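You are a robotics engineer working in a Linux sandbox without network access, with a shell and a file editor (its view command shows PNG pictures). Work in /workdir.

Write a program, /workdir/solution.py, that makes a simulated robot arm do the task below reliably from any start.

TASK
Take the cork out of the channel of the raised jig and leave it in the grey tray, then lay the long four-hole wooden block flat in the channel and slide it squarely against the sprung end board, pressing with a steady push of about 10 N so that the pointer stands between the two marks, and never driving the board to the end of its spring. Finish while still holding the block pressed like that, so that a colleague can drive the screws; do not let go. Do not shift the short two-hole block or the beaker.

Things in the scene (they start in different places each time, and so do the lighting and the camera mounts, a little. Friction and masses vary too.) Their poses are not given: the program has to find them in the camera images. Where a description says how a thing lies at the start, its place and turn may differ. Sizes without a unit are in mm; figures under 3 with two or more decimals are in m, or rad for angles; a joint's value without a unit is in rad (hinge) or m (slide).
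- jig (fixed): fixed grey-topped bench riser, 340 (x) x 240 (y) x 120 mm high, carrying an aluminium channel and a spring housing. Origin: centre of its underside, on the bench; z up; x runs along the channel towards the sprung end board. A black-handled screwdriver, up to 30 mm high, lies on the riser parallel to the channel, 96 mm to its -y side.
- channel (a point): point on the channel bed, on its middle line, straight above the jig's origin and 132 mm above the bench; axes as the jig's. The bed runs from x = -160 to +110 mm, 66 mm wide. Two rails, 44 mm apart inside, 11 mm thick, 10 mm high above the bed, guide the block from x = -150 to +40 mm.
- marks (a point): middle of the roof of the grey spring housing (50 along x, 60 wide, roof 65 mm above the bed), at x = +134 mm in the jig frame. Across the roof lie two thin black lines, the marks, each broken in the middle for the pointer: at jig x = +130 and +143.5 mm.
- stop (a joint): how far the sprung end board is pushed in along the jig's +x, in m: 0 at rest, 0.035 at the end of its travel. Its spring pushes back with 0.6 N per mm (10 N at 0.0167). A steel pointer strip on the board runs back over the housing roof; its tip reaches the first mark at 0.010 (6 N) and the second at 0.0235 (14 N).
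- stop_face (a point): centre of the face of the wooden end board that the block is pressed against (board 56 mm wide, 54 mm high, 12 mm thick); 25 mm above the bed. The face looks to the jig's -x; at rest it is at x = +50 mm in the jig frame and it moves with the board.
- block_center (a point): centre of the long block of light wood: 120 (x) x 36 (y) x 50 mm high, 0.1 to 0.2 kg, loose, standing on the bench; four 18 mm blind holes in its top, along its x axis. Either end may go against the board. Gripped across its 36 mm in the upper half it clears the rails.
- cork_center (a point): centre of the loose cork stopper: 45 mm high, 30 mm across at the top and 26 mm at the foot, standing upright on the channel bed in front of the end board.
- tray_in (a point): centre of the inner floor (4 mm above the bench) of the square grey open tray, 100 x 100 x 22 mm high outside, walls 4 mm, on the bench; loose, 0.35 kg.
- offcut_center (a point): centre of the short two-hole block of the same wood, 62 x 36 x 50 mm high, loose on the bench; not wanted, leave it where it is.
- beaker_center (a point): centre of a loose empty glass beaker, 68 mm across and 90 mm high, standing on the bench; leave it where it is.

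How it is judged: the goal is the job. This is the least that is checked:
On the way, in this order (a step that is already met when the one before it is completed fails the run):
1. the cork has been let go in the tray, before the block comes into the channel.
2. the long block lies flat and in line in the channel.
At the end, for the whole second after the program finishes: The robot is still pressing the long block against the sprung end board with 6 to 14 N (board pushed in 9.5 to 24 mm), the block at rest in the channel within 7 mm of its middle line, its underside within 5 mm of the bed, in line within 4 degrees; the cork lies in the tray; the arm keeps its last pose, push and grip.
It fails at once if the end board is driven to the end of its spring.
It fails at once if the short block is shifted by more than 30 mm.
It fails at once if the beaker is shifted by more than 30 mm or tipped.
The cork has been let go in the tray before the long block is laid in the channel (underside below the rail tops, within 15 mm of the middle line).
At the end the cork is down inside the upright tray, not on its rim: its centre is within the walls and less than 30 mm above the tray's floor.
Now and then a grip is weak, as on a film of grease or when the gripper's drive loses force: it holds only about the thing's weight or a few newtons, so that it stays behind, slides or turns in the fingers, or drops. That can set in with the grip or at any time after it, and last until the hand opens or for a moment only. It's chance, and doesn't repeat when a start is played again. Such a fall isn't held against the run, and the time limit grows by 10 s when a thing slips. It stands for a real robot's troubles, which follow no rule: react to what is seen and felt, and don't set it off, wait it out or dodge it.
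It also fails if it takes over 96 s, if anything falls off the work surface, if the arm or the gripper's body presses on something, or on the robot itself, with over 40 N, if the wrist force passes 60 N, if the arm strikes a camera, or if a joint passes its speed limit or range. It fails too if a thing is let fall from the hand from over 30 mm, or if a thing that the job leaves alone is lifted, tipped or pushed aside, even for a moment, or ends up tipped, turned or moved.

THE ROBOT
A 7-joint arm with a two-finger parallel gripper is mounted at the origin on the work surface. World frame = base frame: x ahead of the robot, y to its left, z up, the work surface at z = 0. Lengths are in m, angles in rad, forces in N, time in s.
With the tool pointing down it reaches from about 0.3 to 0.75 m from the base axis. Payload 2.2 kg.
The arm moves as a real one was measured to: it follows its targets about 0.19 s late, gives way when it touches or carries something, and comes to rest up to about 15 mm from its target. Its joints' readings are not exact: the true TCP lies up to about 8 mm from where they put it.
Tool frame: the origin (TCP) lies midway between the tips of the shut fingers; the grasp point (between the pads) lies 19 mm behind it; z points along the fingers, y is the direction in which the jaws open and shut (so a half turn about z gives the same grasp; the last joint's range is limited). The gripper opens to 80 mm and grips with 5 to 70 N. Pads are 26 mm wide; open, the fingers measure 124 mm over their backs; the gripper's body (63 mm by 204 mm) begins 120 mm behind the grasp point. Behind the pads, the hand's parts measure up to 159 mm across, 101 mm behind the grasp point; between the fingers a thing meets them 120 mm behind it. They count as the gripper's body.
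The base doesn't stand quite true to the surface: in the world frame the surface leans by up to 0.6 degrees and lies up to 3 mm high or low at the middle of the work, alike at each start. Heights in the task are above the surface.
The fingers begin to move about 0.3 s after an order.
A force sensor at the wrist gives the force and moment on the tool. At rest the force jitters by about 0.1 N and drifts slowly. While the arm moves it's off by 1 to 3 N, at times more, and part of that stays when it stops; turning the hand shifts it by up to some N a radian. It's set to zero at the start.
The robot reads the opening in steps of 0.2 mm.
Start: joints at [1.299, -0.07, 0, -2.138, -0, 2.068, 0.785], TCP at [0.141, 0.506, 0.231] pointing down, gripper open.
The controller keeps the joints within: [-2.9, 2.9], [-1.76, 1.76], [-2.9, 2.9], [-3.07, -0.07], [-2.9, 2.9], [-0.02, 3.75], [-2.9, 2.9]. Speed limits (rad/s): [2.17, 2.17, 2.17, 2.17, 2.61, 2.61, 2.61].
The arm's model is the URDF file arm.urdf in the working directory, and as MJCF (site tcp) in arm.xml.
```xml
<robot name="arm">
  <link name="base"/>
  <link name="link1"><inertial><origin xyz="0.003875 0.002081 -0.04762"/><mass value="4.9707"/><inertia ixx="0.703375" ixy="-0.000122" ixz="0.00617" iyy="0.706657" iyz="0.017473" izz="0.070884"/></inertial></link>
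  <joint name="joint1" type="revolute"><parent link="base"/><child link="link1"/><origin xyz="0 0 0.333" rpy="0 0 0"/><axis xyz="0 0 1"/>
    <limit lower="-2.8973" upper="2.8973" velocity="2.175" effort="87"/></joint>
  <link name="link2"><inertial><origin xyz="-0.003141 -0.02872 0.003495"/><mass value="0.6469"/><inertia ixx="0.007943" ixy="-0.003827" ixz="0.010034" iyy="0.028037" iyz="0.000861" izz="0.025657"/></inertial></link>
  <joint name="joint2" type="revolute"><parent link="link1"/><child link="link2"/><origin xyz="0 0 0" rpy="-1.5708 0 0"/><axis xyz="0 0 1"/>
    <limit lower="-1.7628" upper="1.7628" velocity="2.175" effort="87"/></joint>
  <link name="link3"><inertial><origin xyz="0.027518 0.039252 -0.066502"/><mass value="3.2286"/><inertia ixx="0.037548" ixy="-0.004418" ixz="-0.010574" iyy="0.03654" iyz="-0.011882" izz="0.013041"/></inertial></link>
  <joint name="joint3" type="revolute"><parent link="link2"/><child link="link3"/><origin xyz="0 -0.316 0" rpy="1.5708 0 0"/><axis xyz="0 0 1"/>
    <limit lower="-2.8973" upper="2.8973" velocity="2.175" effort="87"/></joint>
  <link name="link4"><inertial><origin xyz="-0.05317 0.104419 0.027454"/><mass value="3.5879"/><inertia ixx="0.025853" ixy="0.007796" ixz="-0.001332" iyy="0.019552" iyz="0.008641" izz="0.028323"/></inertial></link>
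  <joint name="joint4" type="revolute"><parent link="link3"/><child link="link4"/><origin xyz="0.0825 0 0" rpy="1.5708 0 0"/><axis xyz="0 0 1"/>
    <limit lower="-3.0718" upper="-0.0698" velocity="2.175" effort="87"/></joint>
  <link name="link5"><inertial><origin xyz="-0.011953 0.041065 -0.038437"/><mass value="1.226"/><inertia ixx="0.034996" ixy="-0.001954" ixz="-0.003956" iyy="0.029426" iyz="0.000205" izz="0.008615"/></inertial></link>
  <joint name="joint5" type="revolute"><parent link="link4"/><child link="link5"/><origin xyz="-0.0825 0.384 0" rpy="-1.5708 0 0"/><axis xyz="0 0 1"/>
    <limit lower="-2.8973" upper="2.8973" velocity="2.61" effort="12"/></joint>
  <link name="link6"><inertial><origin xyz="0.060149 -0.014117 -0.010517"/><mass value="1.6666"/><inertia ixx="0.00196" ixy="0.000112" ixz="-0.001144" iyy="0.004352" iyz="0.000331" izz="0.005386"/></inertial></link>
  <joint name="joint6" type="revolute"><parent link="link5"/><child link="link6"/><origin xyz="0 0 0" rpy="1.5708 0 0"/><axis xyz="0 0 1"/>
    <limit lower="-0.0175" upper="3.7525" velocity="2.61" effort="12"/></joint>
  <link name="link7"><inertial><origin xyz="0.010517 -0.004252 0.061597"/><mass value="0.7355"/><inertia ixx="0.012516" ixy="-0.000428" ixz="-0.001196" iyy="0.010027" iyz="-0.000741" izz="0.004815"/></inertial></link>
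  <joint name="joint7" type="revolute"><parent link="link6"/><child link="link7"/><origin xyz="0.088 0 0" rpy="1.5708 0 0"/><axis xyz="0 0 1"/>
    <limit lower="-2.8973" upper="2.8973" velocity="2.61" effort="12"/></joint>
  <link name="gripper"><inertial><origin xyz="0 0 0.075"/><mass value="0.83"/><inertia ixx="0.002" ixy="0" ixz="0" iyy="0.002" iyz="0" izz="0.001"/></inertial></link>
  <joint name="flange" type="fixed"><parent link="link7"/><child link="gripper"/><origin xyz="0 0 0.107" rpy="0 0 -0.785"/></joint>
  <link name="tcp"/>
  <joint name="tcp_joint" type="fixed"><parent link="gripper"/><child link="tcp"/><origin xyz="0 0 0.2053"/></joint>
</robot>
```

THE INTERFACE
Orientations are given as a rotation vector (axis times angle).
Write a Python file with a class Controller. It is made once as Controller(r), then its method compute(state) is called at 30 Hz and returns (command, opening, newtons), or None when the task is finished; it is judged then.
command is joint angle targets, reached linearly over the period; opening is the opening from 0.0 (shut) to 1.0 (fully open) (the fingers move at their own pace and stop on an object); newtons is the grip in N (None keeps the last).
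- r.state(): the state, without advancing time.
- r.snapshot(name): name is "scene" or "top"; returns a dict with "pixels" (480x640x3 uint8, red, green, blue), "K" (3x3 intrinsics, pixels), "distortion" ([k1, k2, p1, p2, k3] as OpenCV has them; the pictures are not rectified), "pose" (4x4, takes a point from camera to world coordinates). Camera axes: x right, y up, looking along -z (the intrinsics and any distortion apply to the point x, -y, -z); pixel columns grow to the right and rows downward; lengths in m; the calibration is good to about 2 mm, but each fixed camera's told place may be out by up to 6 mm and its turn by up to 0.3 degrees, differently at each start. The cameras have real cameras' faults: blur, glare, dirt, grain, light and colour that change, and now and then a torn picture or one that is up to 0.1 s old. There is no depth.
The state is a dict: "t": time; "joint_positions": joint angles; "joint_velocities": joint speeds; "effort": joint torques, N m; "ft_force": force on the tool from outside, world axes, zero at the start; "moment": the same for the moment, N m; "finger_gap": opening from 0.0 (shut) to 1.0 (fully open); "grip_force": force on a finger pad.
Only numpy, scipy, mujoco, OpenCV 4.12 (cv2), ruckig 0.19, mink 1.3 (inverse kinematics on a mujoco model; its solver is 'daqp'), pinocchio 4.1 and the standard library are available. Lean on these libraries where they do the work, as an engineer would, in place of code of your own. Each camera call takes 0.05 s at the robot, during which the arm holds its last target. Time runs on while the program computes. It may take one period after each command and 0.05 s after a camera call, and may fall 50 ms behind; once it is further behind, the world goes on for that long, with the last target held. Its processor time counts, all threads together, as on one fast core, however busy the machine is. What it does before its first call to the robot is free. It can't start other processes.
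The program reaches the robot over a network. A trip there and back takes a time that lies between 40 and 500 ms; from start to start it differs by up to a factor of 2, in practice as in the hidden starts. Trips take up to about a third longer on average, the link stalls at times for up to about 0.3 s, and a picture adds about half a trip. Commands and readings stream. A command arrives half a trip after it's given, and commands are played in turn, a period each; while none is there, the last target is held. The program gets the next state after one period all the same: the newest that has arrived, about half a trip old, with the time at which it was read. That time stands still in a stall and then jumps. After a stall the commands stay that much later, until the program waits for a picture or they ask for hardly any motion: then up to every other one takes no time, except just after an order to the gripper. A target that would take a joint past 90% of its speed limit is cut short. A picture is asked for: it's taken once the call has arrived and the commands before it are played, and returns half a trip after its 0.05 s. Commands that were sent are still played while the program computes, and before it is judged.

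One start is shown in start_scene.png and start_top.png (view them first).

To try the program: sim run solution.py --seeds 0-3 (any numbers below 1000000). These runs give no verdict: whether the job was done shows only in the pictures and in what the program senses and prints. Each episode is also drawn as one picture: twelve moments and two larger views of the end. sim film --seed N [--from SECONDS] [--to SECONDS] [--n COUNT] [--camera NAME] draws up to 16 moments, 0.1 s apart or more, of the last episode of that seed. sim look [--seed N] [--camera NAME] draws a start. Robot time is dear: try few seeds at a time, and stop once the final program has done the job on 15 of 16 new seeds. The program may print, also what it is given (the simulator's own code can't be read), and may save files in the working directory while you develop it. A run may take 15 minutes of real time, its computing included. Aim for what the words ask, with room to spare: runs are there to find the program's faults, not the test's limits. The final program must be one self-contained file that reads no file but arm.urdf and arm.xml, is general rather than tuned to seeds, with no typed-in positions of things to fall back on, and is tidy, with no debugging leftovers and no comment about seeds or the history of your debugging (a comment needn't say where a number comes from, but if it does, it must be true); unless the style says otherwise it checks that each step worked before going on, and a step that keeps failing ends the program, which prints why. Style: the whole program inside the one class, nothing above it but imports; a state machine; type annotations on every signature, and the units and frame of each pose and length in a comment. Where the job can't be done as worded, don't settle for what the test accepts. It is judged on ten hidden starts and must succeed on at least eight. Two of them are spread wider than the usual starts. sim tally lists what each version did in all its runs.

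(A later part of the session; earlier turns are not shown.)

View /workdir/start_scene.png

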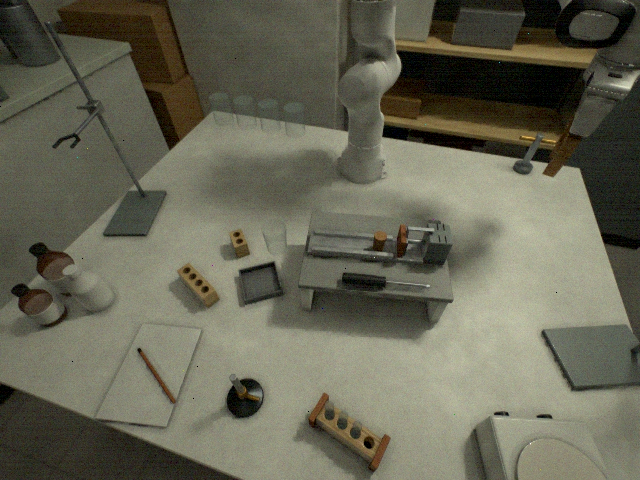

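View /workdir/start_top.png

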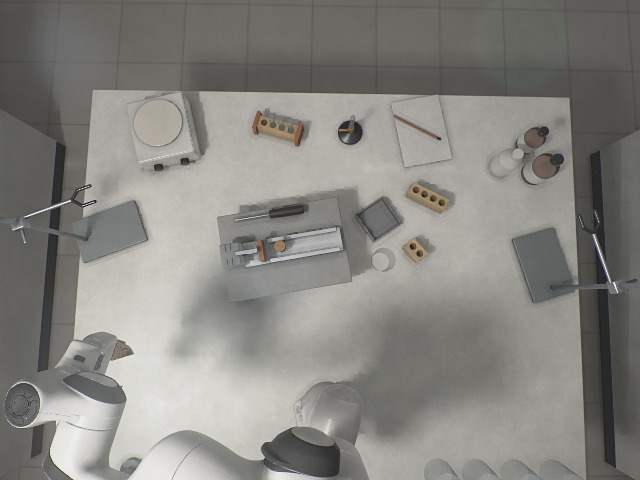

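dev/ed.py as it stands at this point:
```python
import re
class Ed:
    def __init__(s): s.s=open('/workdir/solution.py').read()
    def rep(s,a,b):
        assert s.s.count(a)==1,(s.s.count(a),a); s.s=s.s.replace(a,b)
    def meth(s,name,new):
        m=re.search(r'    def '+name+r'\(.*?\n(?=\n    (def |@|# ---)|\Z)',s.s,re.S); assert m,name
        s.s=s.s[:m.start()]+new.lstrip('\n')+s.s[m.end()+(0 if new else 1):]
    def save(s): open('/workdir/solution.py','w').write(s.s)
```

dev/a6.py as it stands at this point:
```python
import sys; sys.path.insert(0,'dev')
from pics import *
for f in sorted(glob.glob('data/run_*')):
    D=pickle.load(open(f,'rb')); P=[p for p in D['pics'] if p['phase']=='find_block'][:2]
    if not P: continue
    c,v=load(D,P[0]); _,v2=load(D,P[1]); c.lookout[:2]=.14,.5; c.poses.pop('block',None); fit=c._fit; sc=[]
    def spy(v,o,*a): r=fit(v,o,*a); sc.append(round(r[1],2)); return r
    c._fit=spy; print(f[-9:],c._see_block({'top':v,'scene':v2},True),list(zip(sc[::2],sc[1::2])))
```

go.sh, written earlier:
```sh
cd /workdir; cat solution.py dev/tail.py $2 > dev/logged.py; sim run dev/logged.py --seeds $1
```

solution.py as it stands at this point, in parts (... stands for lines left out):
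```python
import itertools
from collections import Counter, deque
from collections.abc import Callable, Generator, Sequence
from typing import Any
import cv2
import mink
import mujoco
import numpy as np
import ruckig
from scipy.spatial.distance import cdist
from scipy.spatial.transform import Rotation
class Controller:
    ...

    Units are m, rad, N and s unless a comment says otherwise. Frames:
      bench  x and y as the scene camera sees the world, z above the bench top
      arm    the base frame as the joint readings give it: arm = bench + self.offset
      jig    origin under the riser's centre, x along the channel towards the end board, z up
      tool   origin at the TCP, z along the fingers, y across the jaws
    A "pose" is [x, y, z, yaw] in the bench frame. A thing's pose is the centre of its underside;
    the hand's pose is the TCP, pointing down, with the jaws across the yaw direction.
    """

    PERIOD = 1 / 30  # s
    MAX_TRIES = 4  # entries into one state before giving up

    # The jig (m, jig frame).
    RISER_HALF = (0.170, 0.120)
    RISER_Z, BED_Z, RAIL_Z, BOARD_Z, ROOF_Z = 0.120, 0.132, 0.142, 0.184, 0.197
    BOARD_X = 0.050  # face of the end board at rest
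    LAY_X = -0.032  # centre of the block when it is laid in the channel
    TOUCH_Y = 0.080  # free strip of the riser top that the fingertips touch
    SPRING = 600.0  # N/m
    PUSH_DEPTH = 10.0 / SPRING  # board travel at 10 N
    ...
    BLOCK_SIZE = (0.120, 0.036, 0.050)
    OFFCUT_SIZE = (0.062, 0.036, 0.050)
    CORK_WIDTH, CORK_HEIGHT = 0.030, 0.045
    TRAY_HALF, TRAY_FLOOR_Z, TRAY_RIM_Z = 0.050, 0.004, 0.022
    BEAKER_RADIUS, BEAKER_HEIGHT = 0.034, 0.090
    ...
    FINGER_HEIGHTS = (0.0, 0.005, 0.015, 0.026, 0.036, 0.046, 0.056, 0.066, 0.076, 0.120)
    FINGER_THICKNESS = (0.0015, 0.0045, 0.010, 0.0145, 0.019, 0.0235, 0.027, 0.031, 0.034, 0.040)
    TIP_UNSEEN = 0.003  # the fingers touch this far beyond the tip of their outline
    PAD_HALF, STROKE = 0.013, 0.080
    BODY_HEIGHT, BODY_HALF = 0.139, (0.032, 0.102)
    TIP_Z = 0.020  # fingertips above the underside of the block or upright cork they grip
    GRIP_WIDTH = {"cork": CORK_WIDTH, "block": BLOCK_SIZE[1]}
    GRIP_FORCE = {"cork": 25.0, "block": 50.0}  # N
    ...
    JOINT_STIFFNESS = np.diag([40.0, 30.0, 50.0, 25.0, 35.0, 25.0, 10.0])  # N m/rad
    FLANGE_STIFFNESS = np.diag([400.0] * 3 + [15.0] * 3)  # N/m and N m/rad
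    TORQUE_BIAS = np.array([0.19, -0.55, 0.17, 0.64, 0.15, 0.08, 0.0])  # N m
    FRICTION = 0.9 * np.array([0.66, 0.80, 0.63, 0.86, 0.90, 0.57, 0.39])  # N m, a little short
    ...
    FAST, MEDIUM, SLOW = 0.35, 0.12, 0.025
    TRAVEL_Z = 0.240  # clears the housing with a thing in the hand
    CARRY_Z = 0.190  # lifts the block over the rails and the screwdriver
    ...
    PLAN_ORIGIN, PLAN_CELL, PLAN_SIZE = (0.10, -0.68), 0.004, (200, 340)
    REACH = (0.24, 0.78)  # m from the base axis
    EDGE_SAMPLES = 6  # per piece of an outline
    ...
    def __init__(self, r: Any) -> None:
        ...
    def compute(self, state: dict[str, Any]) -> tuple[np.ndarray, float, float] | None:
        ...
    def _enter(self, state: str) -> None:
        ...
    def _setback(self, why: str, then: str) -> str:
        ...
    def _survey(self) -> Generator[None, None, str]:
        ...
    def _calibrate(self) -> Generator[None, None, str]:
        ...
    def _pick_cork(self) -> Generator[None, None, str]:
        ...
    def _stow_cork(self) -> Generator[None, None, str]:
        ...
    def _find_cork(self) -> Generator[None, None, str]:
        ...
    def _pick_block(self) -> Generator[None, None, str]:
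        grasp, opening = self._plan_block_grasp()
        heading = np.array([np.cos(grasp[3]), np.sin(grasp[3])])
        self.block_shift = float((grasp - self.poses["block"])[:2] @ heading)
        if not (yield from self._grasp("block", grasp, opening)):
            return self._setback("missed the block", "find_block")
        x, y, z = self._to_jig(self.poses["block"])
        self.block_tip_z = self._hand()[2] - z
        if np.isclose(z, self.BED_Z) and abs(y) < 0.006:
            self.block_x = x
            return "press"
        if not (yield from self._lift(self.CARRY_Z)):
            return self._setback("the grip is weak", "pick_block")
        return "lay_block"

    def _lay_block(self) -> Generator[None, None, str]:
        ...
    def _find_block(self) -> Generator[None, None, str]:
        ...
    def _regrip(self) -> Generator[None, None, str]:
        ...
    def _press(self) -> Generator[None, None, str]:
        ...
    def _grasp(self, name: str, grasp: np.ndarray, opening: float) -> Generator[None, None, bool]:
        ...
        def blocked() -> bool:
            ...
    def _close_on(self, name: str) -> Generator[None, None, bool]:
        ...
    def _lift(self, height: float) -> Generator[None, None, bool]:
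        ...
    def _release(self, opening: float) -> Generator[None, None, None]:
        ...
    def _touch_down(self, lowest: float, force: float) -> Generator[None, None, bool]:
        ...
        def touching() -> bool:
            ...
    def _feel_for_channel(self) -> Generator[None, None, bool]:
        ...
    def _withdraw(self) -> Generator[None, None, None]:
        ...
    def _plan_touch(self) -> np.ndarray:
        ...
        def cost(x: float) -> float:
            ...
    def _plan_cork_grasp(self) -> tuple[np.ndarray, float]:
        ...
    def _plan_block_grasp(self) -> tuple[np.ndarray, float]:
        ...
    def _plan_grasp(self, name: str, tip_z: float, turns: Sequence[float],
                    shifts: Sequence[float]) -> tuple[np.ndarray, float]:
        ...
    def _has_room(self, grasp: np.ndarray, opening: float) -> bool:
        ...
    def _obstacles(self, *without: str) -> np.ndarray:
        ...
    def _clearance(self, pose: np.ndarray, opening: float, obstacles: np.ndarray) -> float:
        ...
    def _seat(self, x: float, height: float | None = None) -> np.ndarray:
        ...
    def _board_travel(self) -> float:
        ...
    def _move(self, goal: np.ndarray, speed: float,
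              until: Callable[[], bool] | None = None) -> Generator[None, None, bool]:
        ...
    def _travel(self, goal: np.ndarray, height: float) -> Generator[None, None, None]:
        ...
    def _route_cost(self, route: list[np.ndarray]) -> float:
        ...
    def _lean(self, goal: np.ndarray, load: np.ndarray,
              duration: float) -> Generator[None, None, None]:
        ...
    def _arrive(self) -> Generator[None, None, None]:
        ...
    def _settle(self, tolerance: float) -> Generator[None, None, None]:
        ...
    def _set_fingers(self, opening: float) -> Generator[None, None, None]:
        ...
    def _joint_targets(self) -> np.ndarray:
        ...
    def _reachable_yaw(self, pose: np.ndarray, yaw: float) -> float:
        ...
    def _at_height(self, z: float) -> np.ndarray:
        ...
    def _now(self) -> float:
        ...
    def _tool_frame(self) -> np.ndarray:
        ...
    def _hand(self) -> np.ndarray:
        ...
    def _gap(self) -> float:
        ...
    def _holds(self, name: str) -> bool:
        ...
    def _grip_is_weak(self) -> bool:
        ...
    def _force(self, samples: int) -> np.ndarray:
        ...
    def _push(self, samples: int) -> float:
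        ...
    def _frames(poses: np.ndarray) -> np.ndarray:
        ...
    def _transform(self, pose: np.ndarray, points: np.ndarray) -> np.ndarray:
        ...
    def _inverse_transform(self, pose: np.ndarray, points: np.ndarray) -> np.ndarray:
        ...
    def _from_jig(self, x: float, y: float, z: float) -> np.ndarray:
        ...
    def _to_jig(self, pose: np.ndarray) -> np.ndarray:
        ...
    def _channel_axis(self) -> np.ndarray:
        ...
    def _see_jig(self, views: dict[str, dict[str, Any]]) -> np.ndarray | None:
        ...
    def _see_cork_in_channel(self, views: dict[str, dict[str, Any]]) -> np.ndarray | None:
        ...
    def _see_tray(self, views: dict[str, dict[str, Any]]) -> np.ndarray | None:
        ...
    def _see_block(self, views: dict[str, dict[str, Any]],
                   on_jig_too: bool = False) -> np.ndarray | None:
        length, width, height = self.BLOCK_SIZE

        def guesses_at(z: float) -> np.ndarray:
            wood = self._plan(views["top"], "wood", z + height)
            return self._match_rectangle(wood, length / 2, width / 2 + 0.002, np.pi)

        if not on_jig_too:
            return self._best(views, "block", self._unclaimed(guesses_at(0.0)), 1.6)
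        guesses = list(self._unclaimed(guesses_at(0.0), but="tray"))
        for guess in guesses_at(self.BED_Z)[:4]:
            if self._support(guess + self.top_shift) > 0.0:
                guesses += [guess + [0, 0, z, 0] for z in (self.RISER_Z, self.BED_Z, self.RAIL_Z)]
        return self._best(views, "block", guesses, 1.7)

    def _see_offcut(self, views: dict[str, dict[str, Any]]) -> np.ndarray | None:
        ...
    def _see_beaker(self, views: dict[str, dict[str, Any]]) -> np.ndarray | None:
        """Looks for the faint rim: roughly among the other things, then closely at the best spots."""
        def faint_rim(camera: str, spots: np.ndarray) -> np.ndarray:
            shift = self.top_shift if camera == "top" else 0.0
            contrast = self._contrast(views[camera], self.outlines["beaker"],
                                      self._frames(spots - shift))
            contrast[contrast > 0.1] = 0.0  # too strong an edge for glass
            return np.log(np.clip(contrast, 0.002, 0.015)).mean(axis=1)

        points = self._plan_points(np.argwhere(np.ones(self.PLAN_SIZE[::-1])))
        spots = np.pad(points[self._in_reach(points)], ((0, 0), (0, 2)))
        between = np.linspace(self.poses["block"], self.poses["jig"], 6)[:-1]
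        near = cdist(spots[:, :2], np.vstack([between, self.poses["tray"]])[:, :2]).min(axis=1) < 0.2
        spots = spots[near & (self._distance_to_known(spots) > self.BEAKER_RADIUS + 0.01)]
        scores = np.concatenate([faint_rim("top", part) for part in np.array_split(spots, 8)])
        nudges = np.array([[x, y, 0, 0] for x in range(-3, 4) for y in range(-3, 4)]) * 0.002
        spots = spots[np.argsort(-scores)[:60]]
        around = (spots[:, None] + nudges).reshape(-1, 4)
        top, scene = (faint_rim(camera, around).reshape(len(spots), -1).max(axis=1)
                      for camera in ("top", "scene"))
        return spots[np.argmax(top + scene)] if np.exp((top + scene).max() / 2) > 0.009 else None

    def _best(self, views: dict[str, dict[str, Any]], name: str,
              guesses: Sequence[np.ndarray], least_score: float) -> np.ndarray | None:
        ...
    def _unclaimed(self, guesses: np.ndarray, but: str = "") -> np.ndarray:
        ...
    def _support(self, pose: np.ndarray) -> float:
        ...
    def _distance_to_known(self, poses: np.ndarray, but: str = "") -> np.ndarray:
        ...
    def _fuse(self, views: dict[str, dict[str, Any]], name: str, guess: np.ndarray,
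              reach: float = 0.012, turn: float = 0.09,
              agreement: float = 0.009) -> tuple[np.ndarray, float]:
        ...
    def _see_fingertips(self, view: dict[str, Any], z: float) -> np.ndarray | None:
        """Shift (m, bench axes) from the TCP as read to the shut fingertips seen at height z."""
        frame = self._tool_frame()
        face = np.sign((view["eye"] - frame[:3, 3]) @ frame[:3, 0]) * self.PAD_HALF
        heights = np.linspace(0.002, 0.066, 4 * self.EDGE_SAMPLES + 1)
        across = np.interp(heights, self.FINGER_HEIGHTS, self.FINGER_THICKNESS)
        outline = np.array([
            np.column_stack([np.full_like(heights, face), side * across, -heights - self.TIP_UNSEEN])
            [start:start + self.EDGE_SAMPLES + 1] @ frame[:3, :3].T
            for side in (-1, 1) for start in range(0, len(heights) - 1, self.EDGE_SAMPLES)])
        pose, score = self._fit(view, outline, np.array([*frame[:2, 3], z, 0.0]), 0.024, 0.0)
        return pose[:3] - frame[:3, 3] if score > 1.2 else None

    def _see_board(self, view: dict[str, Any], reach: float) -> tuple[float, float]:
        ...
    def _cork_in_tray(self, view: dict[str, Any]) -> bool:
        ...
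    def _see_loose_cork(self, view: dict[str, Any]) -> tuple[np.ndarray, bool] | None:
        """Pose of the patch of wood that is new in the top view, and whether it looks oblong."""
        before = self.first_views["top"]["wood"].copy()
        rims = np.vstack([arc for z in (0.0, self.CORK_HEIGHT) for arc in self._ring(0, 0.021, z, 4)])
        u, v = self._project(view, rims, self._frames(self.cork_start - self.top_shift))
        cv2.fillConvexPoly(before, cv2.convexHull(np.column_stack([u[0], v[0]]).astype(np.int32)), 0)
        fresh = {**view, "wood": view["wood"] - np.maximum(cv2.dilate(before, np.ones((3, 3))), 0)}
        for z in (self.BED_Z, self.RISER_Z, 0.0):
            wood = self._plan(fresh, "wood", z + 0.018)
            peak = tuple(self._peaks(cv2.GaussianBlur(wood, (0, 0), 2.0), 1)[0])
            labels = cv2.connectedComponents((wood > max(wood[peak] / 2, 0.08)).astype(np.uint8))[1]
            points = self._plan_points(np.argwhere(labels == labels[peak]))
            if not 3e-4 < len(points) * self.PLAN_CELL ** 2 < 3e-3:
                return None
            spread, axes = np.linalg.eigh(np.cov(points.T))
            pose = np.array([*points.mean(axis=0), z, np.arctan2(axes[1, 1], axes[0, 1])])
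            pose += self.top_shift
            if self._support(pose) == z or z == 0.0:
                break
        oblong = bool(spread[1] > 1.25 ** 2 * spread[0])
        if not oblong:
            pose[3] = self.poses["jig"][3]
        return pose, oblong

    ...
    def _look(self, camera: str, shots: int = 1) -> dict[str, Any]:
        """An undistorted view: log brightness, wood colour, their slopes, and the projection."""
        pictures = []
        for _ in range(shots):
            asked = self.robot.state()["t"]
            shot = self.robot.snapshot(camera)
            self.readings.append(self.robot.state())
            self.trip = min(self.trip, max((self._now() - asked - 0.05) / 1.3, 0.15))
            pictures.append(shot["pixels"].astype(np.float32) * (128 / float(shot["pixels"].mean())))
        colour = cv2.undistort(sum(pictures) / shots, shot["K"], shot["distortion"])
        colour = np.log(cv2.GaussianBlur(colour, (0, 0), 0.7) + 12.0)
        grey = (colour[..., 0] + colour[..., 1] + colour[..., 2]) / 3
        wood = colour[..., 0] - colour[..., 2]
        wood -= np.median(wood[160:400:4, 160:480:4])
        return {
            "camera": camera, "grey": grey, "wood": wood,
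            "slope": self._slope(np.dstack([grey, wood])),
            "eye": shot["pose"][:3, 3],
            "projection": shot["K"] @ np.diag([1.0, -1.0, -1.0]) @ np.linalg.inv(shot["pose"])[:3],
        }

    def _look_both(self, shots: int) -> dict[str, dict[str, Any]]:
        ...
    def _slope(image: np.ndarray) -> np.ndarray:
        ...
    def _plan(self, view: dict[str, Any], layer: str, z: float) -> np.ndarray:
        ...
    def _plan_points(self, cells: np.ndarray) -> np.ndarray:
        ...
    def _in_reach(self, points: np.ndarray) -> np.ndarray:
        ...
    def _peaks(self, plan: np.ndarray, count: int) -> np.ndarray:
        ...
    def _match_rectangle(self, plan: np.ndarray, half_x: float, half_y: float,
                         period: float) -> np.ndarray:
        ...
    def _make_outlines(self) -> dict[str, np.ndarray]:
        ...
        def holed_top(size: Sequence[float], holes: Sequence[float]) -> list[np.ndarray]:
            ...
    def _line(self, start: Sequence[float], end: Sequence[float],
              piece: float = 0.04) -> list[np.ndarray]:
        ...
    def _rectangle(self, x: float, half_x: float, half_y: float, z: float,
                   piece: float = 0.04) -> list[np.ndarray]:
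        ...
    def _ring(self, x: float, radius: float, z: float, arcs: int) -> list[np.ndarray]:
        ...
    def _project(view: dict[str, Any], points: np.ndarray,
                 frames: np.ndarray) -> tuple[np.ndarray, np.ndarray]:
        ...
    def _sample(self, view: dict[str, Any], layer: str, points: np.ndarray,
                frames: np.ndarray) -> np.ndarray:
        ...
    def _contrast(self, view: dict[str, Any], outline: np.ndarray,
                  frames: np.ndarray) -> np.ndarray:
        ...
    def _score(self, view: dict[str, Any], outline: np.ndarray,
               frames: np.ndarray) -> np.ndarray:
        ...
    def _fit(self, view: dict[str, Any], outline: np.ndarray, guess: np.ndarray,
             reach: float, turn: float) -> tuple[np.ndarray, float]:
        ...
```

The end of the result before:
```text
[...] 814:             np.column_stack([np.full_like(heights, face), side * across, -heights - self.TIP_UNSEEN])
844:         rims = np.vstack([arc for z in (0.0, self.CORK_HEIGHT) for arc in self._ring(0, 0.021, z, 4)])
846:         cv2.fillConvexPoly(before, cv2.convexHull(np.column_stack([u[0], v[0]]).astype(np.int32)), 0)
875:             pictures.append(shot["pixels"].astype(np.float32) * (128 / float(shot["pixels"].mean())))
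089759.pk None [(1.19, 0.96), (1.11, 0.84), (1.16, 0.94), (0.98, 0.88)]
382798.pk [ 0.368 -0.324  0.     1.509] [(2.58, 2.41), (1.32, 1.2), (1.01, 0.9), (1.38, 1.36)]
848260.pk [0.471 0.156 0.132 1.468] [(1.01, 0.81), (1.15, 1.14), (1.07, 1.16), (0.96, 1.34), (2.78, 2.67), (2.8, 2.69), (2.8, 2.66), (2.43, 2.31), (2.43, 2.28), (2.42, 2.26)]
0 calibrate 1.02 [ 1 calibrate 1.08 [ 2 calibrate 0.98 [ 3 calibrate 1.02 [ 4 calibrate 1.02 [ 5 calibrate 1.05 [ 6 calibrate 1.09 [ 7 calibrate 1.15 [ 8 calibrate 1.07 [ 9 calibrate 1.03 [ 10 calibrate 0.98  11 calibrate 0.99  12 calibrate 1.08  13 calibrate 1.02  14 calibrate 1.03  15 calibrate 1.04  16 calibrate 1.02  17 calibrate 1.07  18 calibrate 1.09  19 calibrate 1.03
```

```bash
cd /workdir; python - <<'E'
import sys; sys.path.insert(0,'dev')
from ed import Ed
e=Ed()
e.rep("""            if self._support(guess + self.top_shift) > 0.0:
                guesses += [guess + [0, 0, z, 0] for z in (self.RISER_Z, self.BED_Z, self.RAIL_Z)]
        return self._best(views, "block", guesses, 1.7)
""","""            if self._support(guess + self.top_shift) == 0.0:
                continue
            pose = self._fuse(views, "block", guess + [0, 0, self.BED_Z, 0])[0]
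            aside = abs(self._to_jig(pose)[1])
            askew = abs(np.sin(pose[3] - self.poses["jig"][3])) * length / 2
            if aside + askew > 0.007:  # not between the rails: on them, or beside them
                pose[2] = self.RAIL_Z if aside - askew < 0.033 + width / 2 else self.RISER_Z
            guesses.append(pose - self.top_shift)
        return self._best(views, "block", guesses, 1.7)
""")
e.rep("if np.isclose(z, self.BED_Z) and abs(y) < 0.006:","if np.isclose(z, self.BED_Z):  # it has fallen into the channel")
e.rep("x, y, z = self._to_jig(self.poses[\"block\"])","x, _, z = self._to_jig(self.poses[\"block\"])")
e.rep("Looks for the faint rim: roughly among the other things, then closely at the best spots.","Looks for the faint rim among the other things, then closely at the best spots.")
e.rep("""        between = np.linspace(self.poses["block"], self.poses["jig"], 6)[:-1]
        near = cdist(spots[:, :2], np.vstack([between, self.poses["tray"]])[:, :2]).min(axis=1) < 0.2
""","""        between = np.linspace(self.poses["block"], self.poses["jig"], 6)[:-1]
        work = np.vstack([between, self.poses["tray"]])
        near = cdist(spots[:, :2], work[:, :2]).min(axis=1) < 0.2
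""")
e.rep("""        outline = np.array([
            np.column_stack([np.full_like(heights, face), side * across, -heights - self.TIP_UNSEEN])
            [start:start + self.EDGE_SAMPLES + 1] @ frame[:3, :3].T
            for side in (-1, 1) for start in range(0, len(heights) - 1, self.EDGE_SAMPLES)])
""","""        edge = np.column_stack([np.full_like(heights, face), across, -heights - self.TIP_UNSEEN])
        outline = np.array([  # m, bench axes, from the TCP
            edge[start:start + self.EDGE_SAMPLES + 1] * [1, side, 1] @ frame[:3, :3].T
            for side in (-1, 1) for start in range(0, len(edge) - 1, self.EDGE_SAMPLES)])
""")
e.rep("""        rims = np.vstack([arc for z in (0.0, self.CORK_HEIGHT) for arc in self._ring(0, 0.021, z, 4)])
""","""        rims = np.vstack(self._ring(0, 0.021, 0.0, 4) + self._ring(0, 0.021, self.CORK_HEIGHT, 4))
""")
e.rep("""        cv2.fillConvexPoly(before, cv2.convexHull(np.column_stack([u[0], v[0]]).astype(np.int32)), 0)
""","""        first_cork = cv2.convexHull(np.column_stack([u[0], v[0]]).astype(np.int32))
        cv2.fillConvexPoly(before, first_cork, 0)
""")
e.rep("""            pictures.append(shot["pixels"].astype(np.float32) * (128 / float(shot["pixels"].mean())))
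""","""            pixels = shot["pixels"].astype(np.float32)
            pictures.append(pixels * (128 / pixels.mean()))
""")
e.rep("""    the hand's pose is the TCP, pointing down, with the jaws across the yaw direction.
""","""    the hand's pose is the TCP, pointing down, with the jaws across the yaw direction.
    A "view" is a prepared picture (see _look); "views" holds one for each camera.
""")
e.save()
E
python dev/a6.py | cut -c1-60; awk 'length>100{print FNR": "$0}' solution.py
cat > dev/weak.py <<'E'
_W=Controller
class Controller(_W):
    def _lift(s,h):
        first=s.tries[s.state]==1; t0=s._now()
        if first: s._grip_is_weak=lambda: s._now()>t0+.35
        r=yield from super()._lift(h)
        if first: del s._grip_is_weak
        return r
E
sh dev/go.sh 19 dev/weak.py
```

```text
089759.pk None [(1.19, 0.96), (1.11, 0.84), (1.16, 0.94), (0
382798.pk [ 0.368 -0.324  0.     1.509] [(2.58, 2.41), (1.32
848260.pk [0.471 0.156 0.132 1.47 ] [(2.8, 2.69), (2.43, 2.2
seed 19: ran (78.23 s, 1.01 s of it while the program computed)
  peaks (forces smoothed over 0.04 s; joint_speed as a share of its limit): {'wrist_N': 13.84, 'joint_speed': 0.39}
  printed:
      0.0 -> survey hand_jig  off [0. 0. 0.] trip 0.5
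    /workdir/data/run_1799223432433136861.pk
      2.3 -> calibrate hand_jig [161.8 497.4 230.8] off [0. 0. 0.] trip 0.34
     10.8 -> pick_cork hand_jig [-22.   86.9 120. ] off [ 7.9 -2.6  1.8] trip 0.34
       fingers 0 gap 25.7 grip 25.0 err [-1.4 -0.   0.3] z 152.3
       fingers 46 gap 46.1 grip 0.0 err [-1.2 -0.1  0.2] z 152.3
     24.2 s  pick_cork: the grip is weak
     24.2 -> pick_cork hand_jig [-61.3   4.4 152.3] off [ 7.9 -2.6  1.8] trip 0.34
       fingers 0 gap 25.7 grip 25.0 err [-0.9 -0.4 -2.8] z 149.2
     31.0 -> stow_cork hand_jig [-61.2   3.5 153.2] off [ 7.9 -2.6  1.8] trip 0.34
       fingers 46 gap 46.1 grip 0.0 err [-1.  -3.2  4. ] z 19.7
     43.0 -> pick_block hand_jig [-442.7   55.   240.1] off [ 7.9 -2.6  1.8] trip 0.34
       fingers 0 gap 33.7 grip 49.8 err [-0.2  0.5  0.1] z 20.2
       fingers 52 gap 51.9 grip 0.0 err [-1.9  0.9  0.1] z 20.3
     53.0 s  pick_block: the grip is weak
     53.0 -> pick_block hand_jig [-442.4   55.1   20.3] off [ 7.9 -2.6  1.8] trip 0.34
       fingers 0 gap 33.7 grip 49.9 err [-1.6  1.  -0.4] z 19.6
     60.8 -> lay_block hand_jig [-443.1   50.3   71.1] off [ 7.9 -2.6  1.8] trip 0.34
     69.6 -> press hand_jig [-31.3  -2.2 151.9] off [ 7.9 -2.6  1.8] trip 0.34
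       board 10.8 score 2.25 felt 12.5 hand [  4.2   0.4 152.5] F [-7.5  0.5  2.2] tilt [-0.8  0.8] yaw -0.1
       board 15.6 score 2.34 felt 16.4 hand [  9.9  -0.5 152.2] F [-9.9  1.8  2. ] tilt [-0.3  0.2] yaw 0.3
     75.4 s  holding 9.9 N, board in 15.6 mm
     75.4 -> done hand_jig [  9.9  -0.5 152.2] off [ 7.9 -2.6  1.8] trip 0.34
seed 19 drawn, picture: /workdir/pics/film_42_19.png
1 run
```

```bash
cd /workdir; sim run solution.py --seeds 1000-1007 | grep -v printed
```

```text
seed 1000: ran (62.86 s, 0.74 s of it while the program computed)
  peaks (forces smoothed over 0.04 s; joint_speed as a share of its limit): {'wrist_N': 14.7, 'joint_speed': 0.35}
     22.1 s  pick_cork: the grip is weak
     61.4 s  holding 10.3 N, board in 17.1 mm
seed 1001: ran (57.0 s, 0.79 s of it while the program computed)
  peaks (forces smoothed over 0.04 s; joint_speed as a share of its limit): {'wrist_N': 12.31, 'joint_speed': 0.47}
     35.4 s  pick_block: the grip is weak
     55.6 s  holding 9.5 N, board in 15.3 mm
seed 1002: ran (50.98 s, 0.74 s of it while the program computed)
  peaks (forces smoothed over 0.04 s; joint_speed as a share of its limit): {'wrist_N': 14.39, 'joint_speed': 0.36}
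     49.5 s  holding 8.8 N, board in 15.9 mm
seed 1003: ran (57.28 s, 0.75 s of it while the program computed)
  peaks (forces smoothed over 0.04 s; joint_speed as a share of its limit): {'wrist_N': 14.47, 'joint_speed': 0.38}
     55.8 s  holding 10.0 N, board in 16.7 mm
seed 1004: ran (57.08 s, 0.83 s of it while the program computed)
  peaks (forces smoothed over 0.04 s; joint_speed as a share of its limit): {'wrist_N': 13.26, 'joint_speed': 0.43}
     18.5 s  pick_cork: the grip is weak
     55.6 s  holding 9.4 N, board in 15.0 mm
seed 1005: ran (57.18 s, 0.78 s of it while the program computed)
  peaks (forces smoothed over 0.04 s; joint_speed as a share of its limit): {'wrist_N': 12.28, 'joint_speed': 0.39}
     55.7 s  holding 10.8 N, board in 17.1 mm
seed 1006: ran (51.78 s, 0.7 s of it while the program computed)
  peaks (forces smoothed over 0.04 s; joint_speed as a share of its limit): {'wrist_N': 13.77, 'joint_speed': 0.37}
     50.4 s  holding 11.5 N, board in 18.6 mm
seed 1007: ran (54.38 s, 0.79 s of it while the program computed)
  peaks (forces smoothed over 0.04 s; joint_speed as a share of its limit): {'wrist_N': 13.76, 'joint_speed': 0.45}
     52.9 s  holding 9.8 N, board in 16.2 mm
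seed 1000 drawn, picture: /workdir/pics/film_50_1000.png
seed 1001 drawn, picture: /workdir/pics/film_50_1001.png
seed 1002 drawn, picture: /workdir/pics/film_50_1002.png
seed 1003 drawn, picture: /workdir/pics/film_50_1003.png
seed 1004 drawn, picture: /workdir/pics/film_50_1004.png
seed 1005 drawn, picture: /workdir/pics/film_50_1005.png
seed 1006 drawn, picture: /workdir/pics/film_50_1006.png
seed 1007 drawn, picture: /workdir/pics/film_50_1007.png
8 run
```

```bash
cd /workdir; cat > dev/ends.py <<'E'
import sys,glob,cv2,numpy as np
rows=[]
for s in range(int(sys.argv[1]),int(sys.argv[2])+1):
    a=cv2.imread(sorted(glob.glob(f'pics/film_*_{s}.png'))[-1])
    f=lambda x:np.clip(x*(135/x.mean()),0,255).astype(np.uint8)
    st=cv2.resize(a[70:190,40:250],(420,240),interpolation=cv2.INTER_CUBIC)
    en=a[675+140:675+380,600+80:600+500]
    r=np.hstack([f(st),f(en)]); cv2.putText(r,str(s),(5,20),0,.6,(0,255,255),2); rows.append(r)
cv2.imwrite(sys.argv[3],np.hstack([np.vstack(rows[:4]),np.vstack(rows[4:])]))
E
python dev/ends.py 1000 1007 pics/e1.png; sim run solution.py --seeds 1008-1015 | grep -v -e printed -e drawn; python dev/ends.py 1008 1015 pics/e2.png
```

View /workdir/pics/e1.png

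View /workdir/pics/e2.png

```text
seed 1008: ran (50.94 s, 0.92 s of it while the program computed)
  peaks (forces smoothed over 0.04 s; joint_speed as a share of its limit): {'wrist_N': 10.3, 'joint_speed': 0.49}
     49.5 s  holding 9.9 N, board in 15.0 mm
seed 1009: ran (51.47 s, 0.91 s of it while the program computed)
  peaks (forces smoothed over 0.04 s; joint_speed as a share of its limit): {'wrist_N': 11.21, 'joint_speed': 0.33}
     50.0 s  holding 9.8 N, board in 15.6 mm
seed 1010: ran (58.53 s, 0.91 s of it while the program computed)
  peaks (forces smoothed over 0.04 s; joint_speed as a share of its limit): {'wrist_N': 13.88, 'joint_speed': 0.38}
     57.1 s  holding 9.3 N, board in 15.3 mm
seed 1011: ran (55.96 s, 0.88 s of it while the program computed)
  peaks (forces smoothed over 0.04 s; joint_speed as a share of its limit): {'wrist_N': 15.23, 'joint_speed': 0.44}
     54.5 s  holding 10.3 N, board in 15.6 mm
seed 1012: ran (52.94 s, 0.89 s of it while the program computed)
  peaks (forces smoothed over 0.04 s; joint_speed as a share of its limit): {'wrist_N': 11.93, 'joint_speed': 0.31}
     51.5 s  holding 12.2 N, board in 18.0 mm
seed 1013: ran (50.58 s, 0.74 s of it while the program computed)
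  peaks (forces smoothed over 0.04 s; joint_speed as a share of its limit): {'wrist_N': 10.49, 'joint_speed': 0.51}
     49.2 s  holding 10.0 N, board in 15.6 mm
seed 1014: ran (49.48 s, 0.83 s of it while the program computed)
  peaks (forces smoothed over 0.04 s; joint_speed as a share of its limit): {'wrist_N': 12.27, 'joint_speed': 0.44}
     48.1 s  holding 10.0 N, board in 16.5 mm
seed 1015: ran (58.97 s, 0.75 s of it while the program computed)
  peaks (forces smoothed over 0.04 s; joint_speed as a share of its limit): {'wrist_N': 12.39, 'joint_speed': 0.6}
     36.3 s  pick_block: the grip is weak
     57.5 s  holding 11.9 N, board in 18.6 mm
8 run
```

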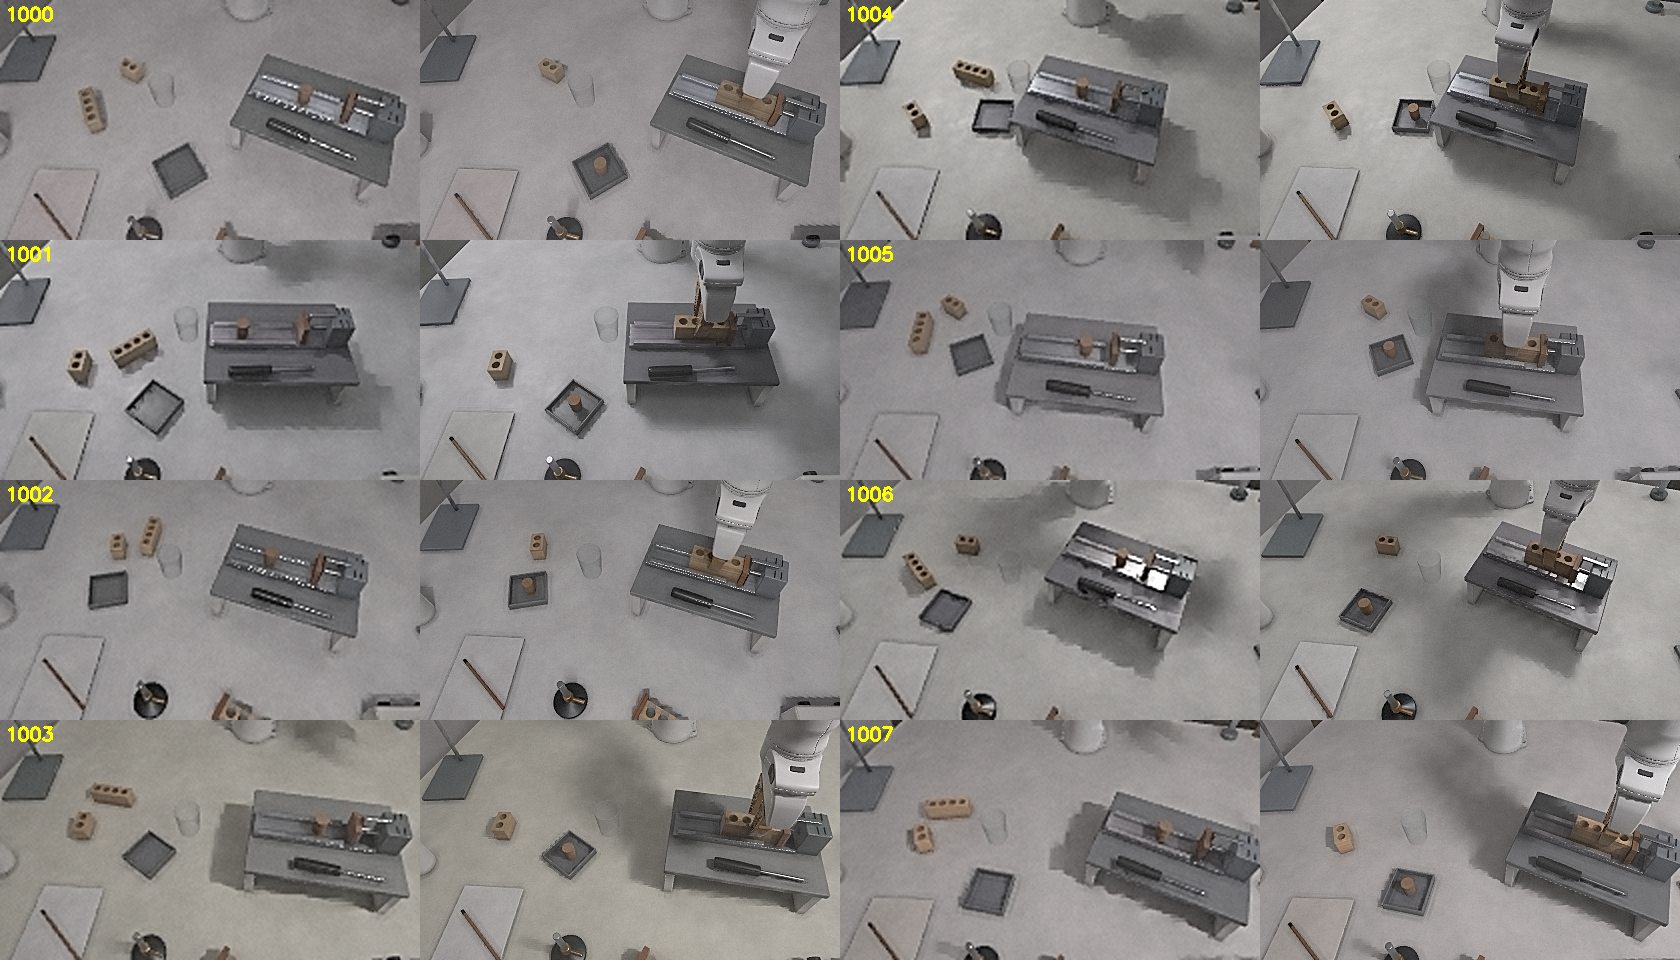

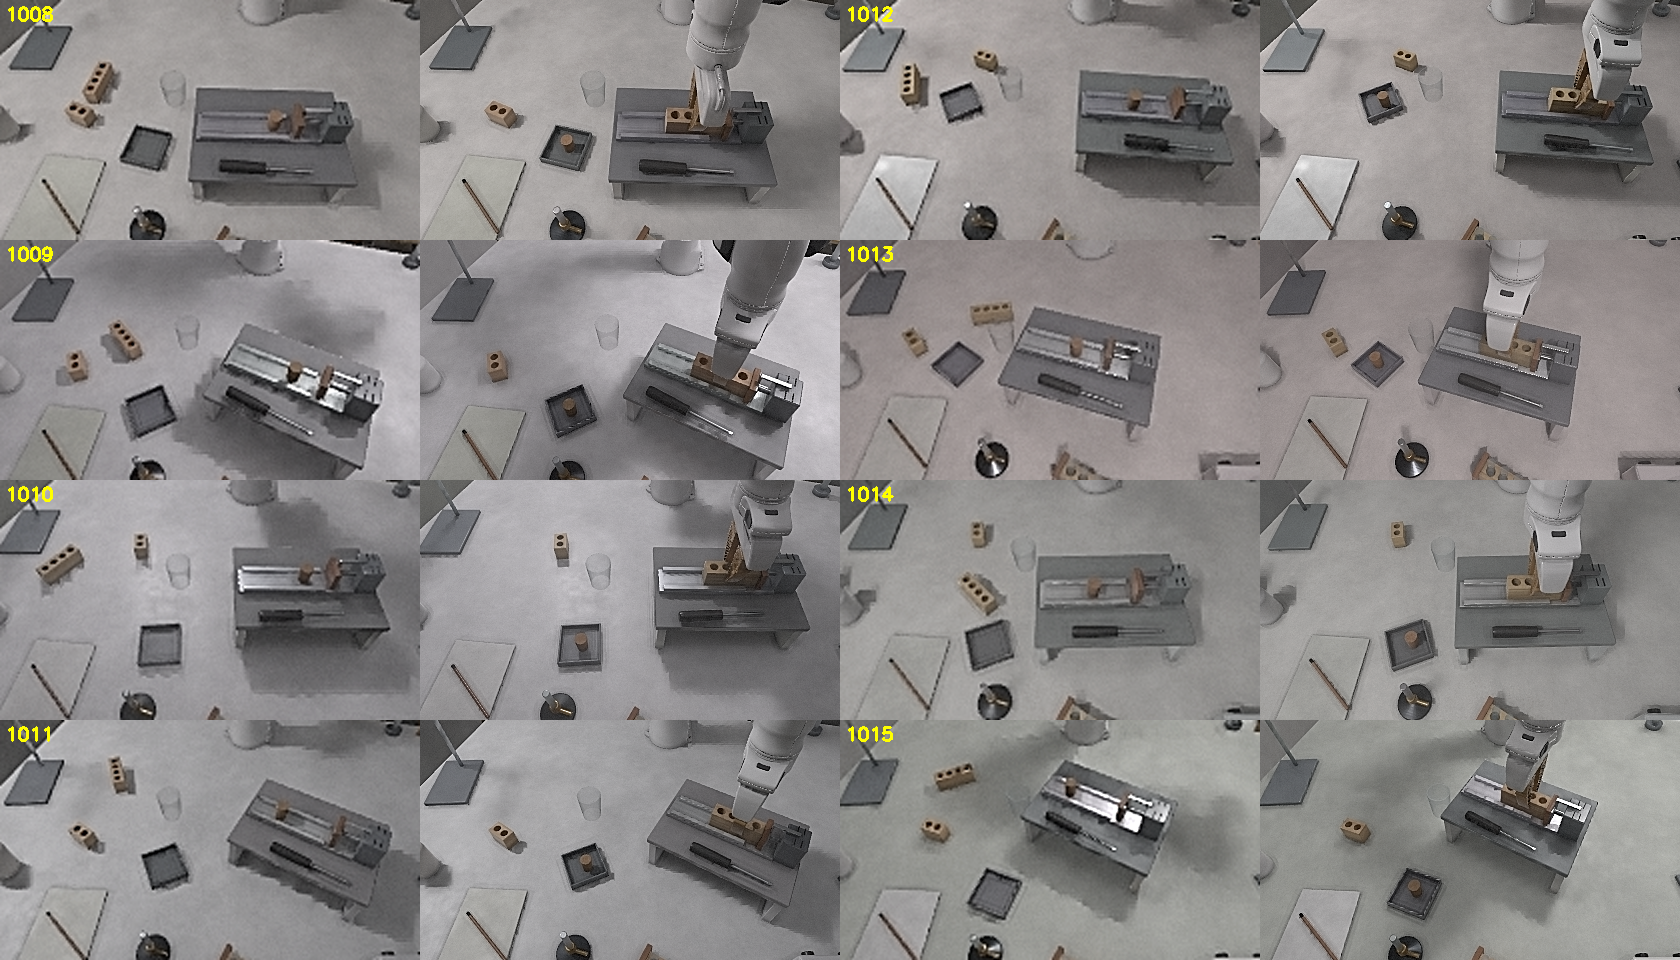

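```bash
cd /workdir; sim tally | tail -25; python - <<'E'
import ast,re
s=open('solution.py').read(); t=ast.parse(s)
print([type(n).__name__ for n in t.body if not isinstance(n,(ast.Import,ast.ImportFrom))], len(s.splitlines()))
for f in ast.walk(t):
    if isinstance(f,ast.FunctionDef):
        if f.returns is None or any(a.annotation is None and a.arg!='self' for a in f.args.args): print('unannotated',f.name)
        if len(re.findall(r'\b'+f.name+r'\b',s))<2: print('unused',f.name)
print([n for n in set(re.findall(r'\b[A-Z][A-Z_]{3,}\b',s)) if s.count(n)<2], re.findall('seed|dbg|debug',s))
E
```

```text
versions 1-4: 23 runs
version 5, dev/logged.py: 1 runs, on seeds 0; peak wrist force 12 N, highest fall 0 mm, largest shift of a thing to be left alone 0 mm
version 6, dev/logged.py: 4 runs, on seeds 1-4; peak wrist force 16 N, highest fall 0 mm, largest shift of a thing to be left alone 0 mm
version 7, dev/inj_a.py: 1 runs, on seeds 5; peak wrist force 14 N, highest fall 61 mm, largest shift of a thing to be left alone 0 mm
version 8, dev/inj_b.py: 1 runs, on seeds 6; peak wrist force 15 N, highest fall 105 mm, largest shift of a thing to be left alone 0 mm
version 9, dev/inj_c.py: 1 runs, on seeds 7; peak wrist force 10 N, highest fall 0 mm, largest shift of a thing to be left alone 0 mm
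version 10, dev/logged.py: 6 runs, on seeds 8-13; peak wrist force 15 N, highest fall 0 mm, largest shift of a thing to be left alone 0 mm
version 11, dev/inj_a.py: 1 runs, on seeds 14; peak wrist force 13 N, highest fall 187 mm, largest shift of a thing to be left alone 200 mm
version 12, dev/inj_b.py: 1 runs, on seeds 15; peak wrist force 19 N, highest fall 0 mm, largest shift of a thing to be left alone 0 mm
version 13, dev/inj_c.py: 1 runs, on seeds 16; peak wrist force 20 N, highest fall 0 mm, largest shift of a thing to be left alone 0 mm
version 14, dev/inj_d.py: 1 runs, on seeds 17; peak wrist force 12 N, highest fall 8 mm, largest shift of a thing to be left alone 0 mm
version 15, dev/logged.py: 1 runs, on seeds 19; peak wrist force 14 N, highest fall 0 mm, largest shift of a thing to be left alone 0 mm
version 16, solution.py as it stands: 16 runs, on seeds 1000-1015; peak wrist force 15 N, highest fall 0 mm, largest shift of a thing to be left alone 0 mm
['ClassDef'] 1027
unused __init__
unused compute
['WARP_INVERSE_MAP', 'TM_CCORR', 'BORDER_REPLICATE'] []
```

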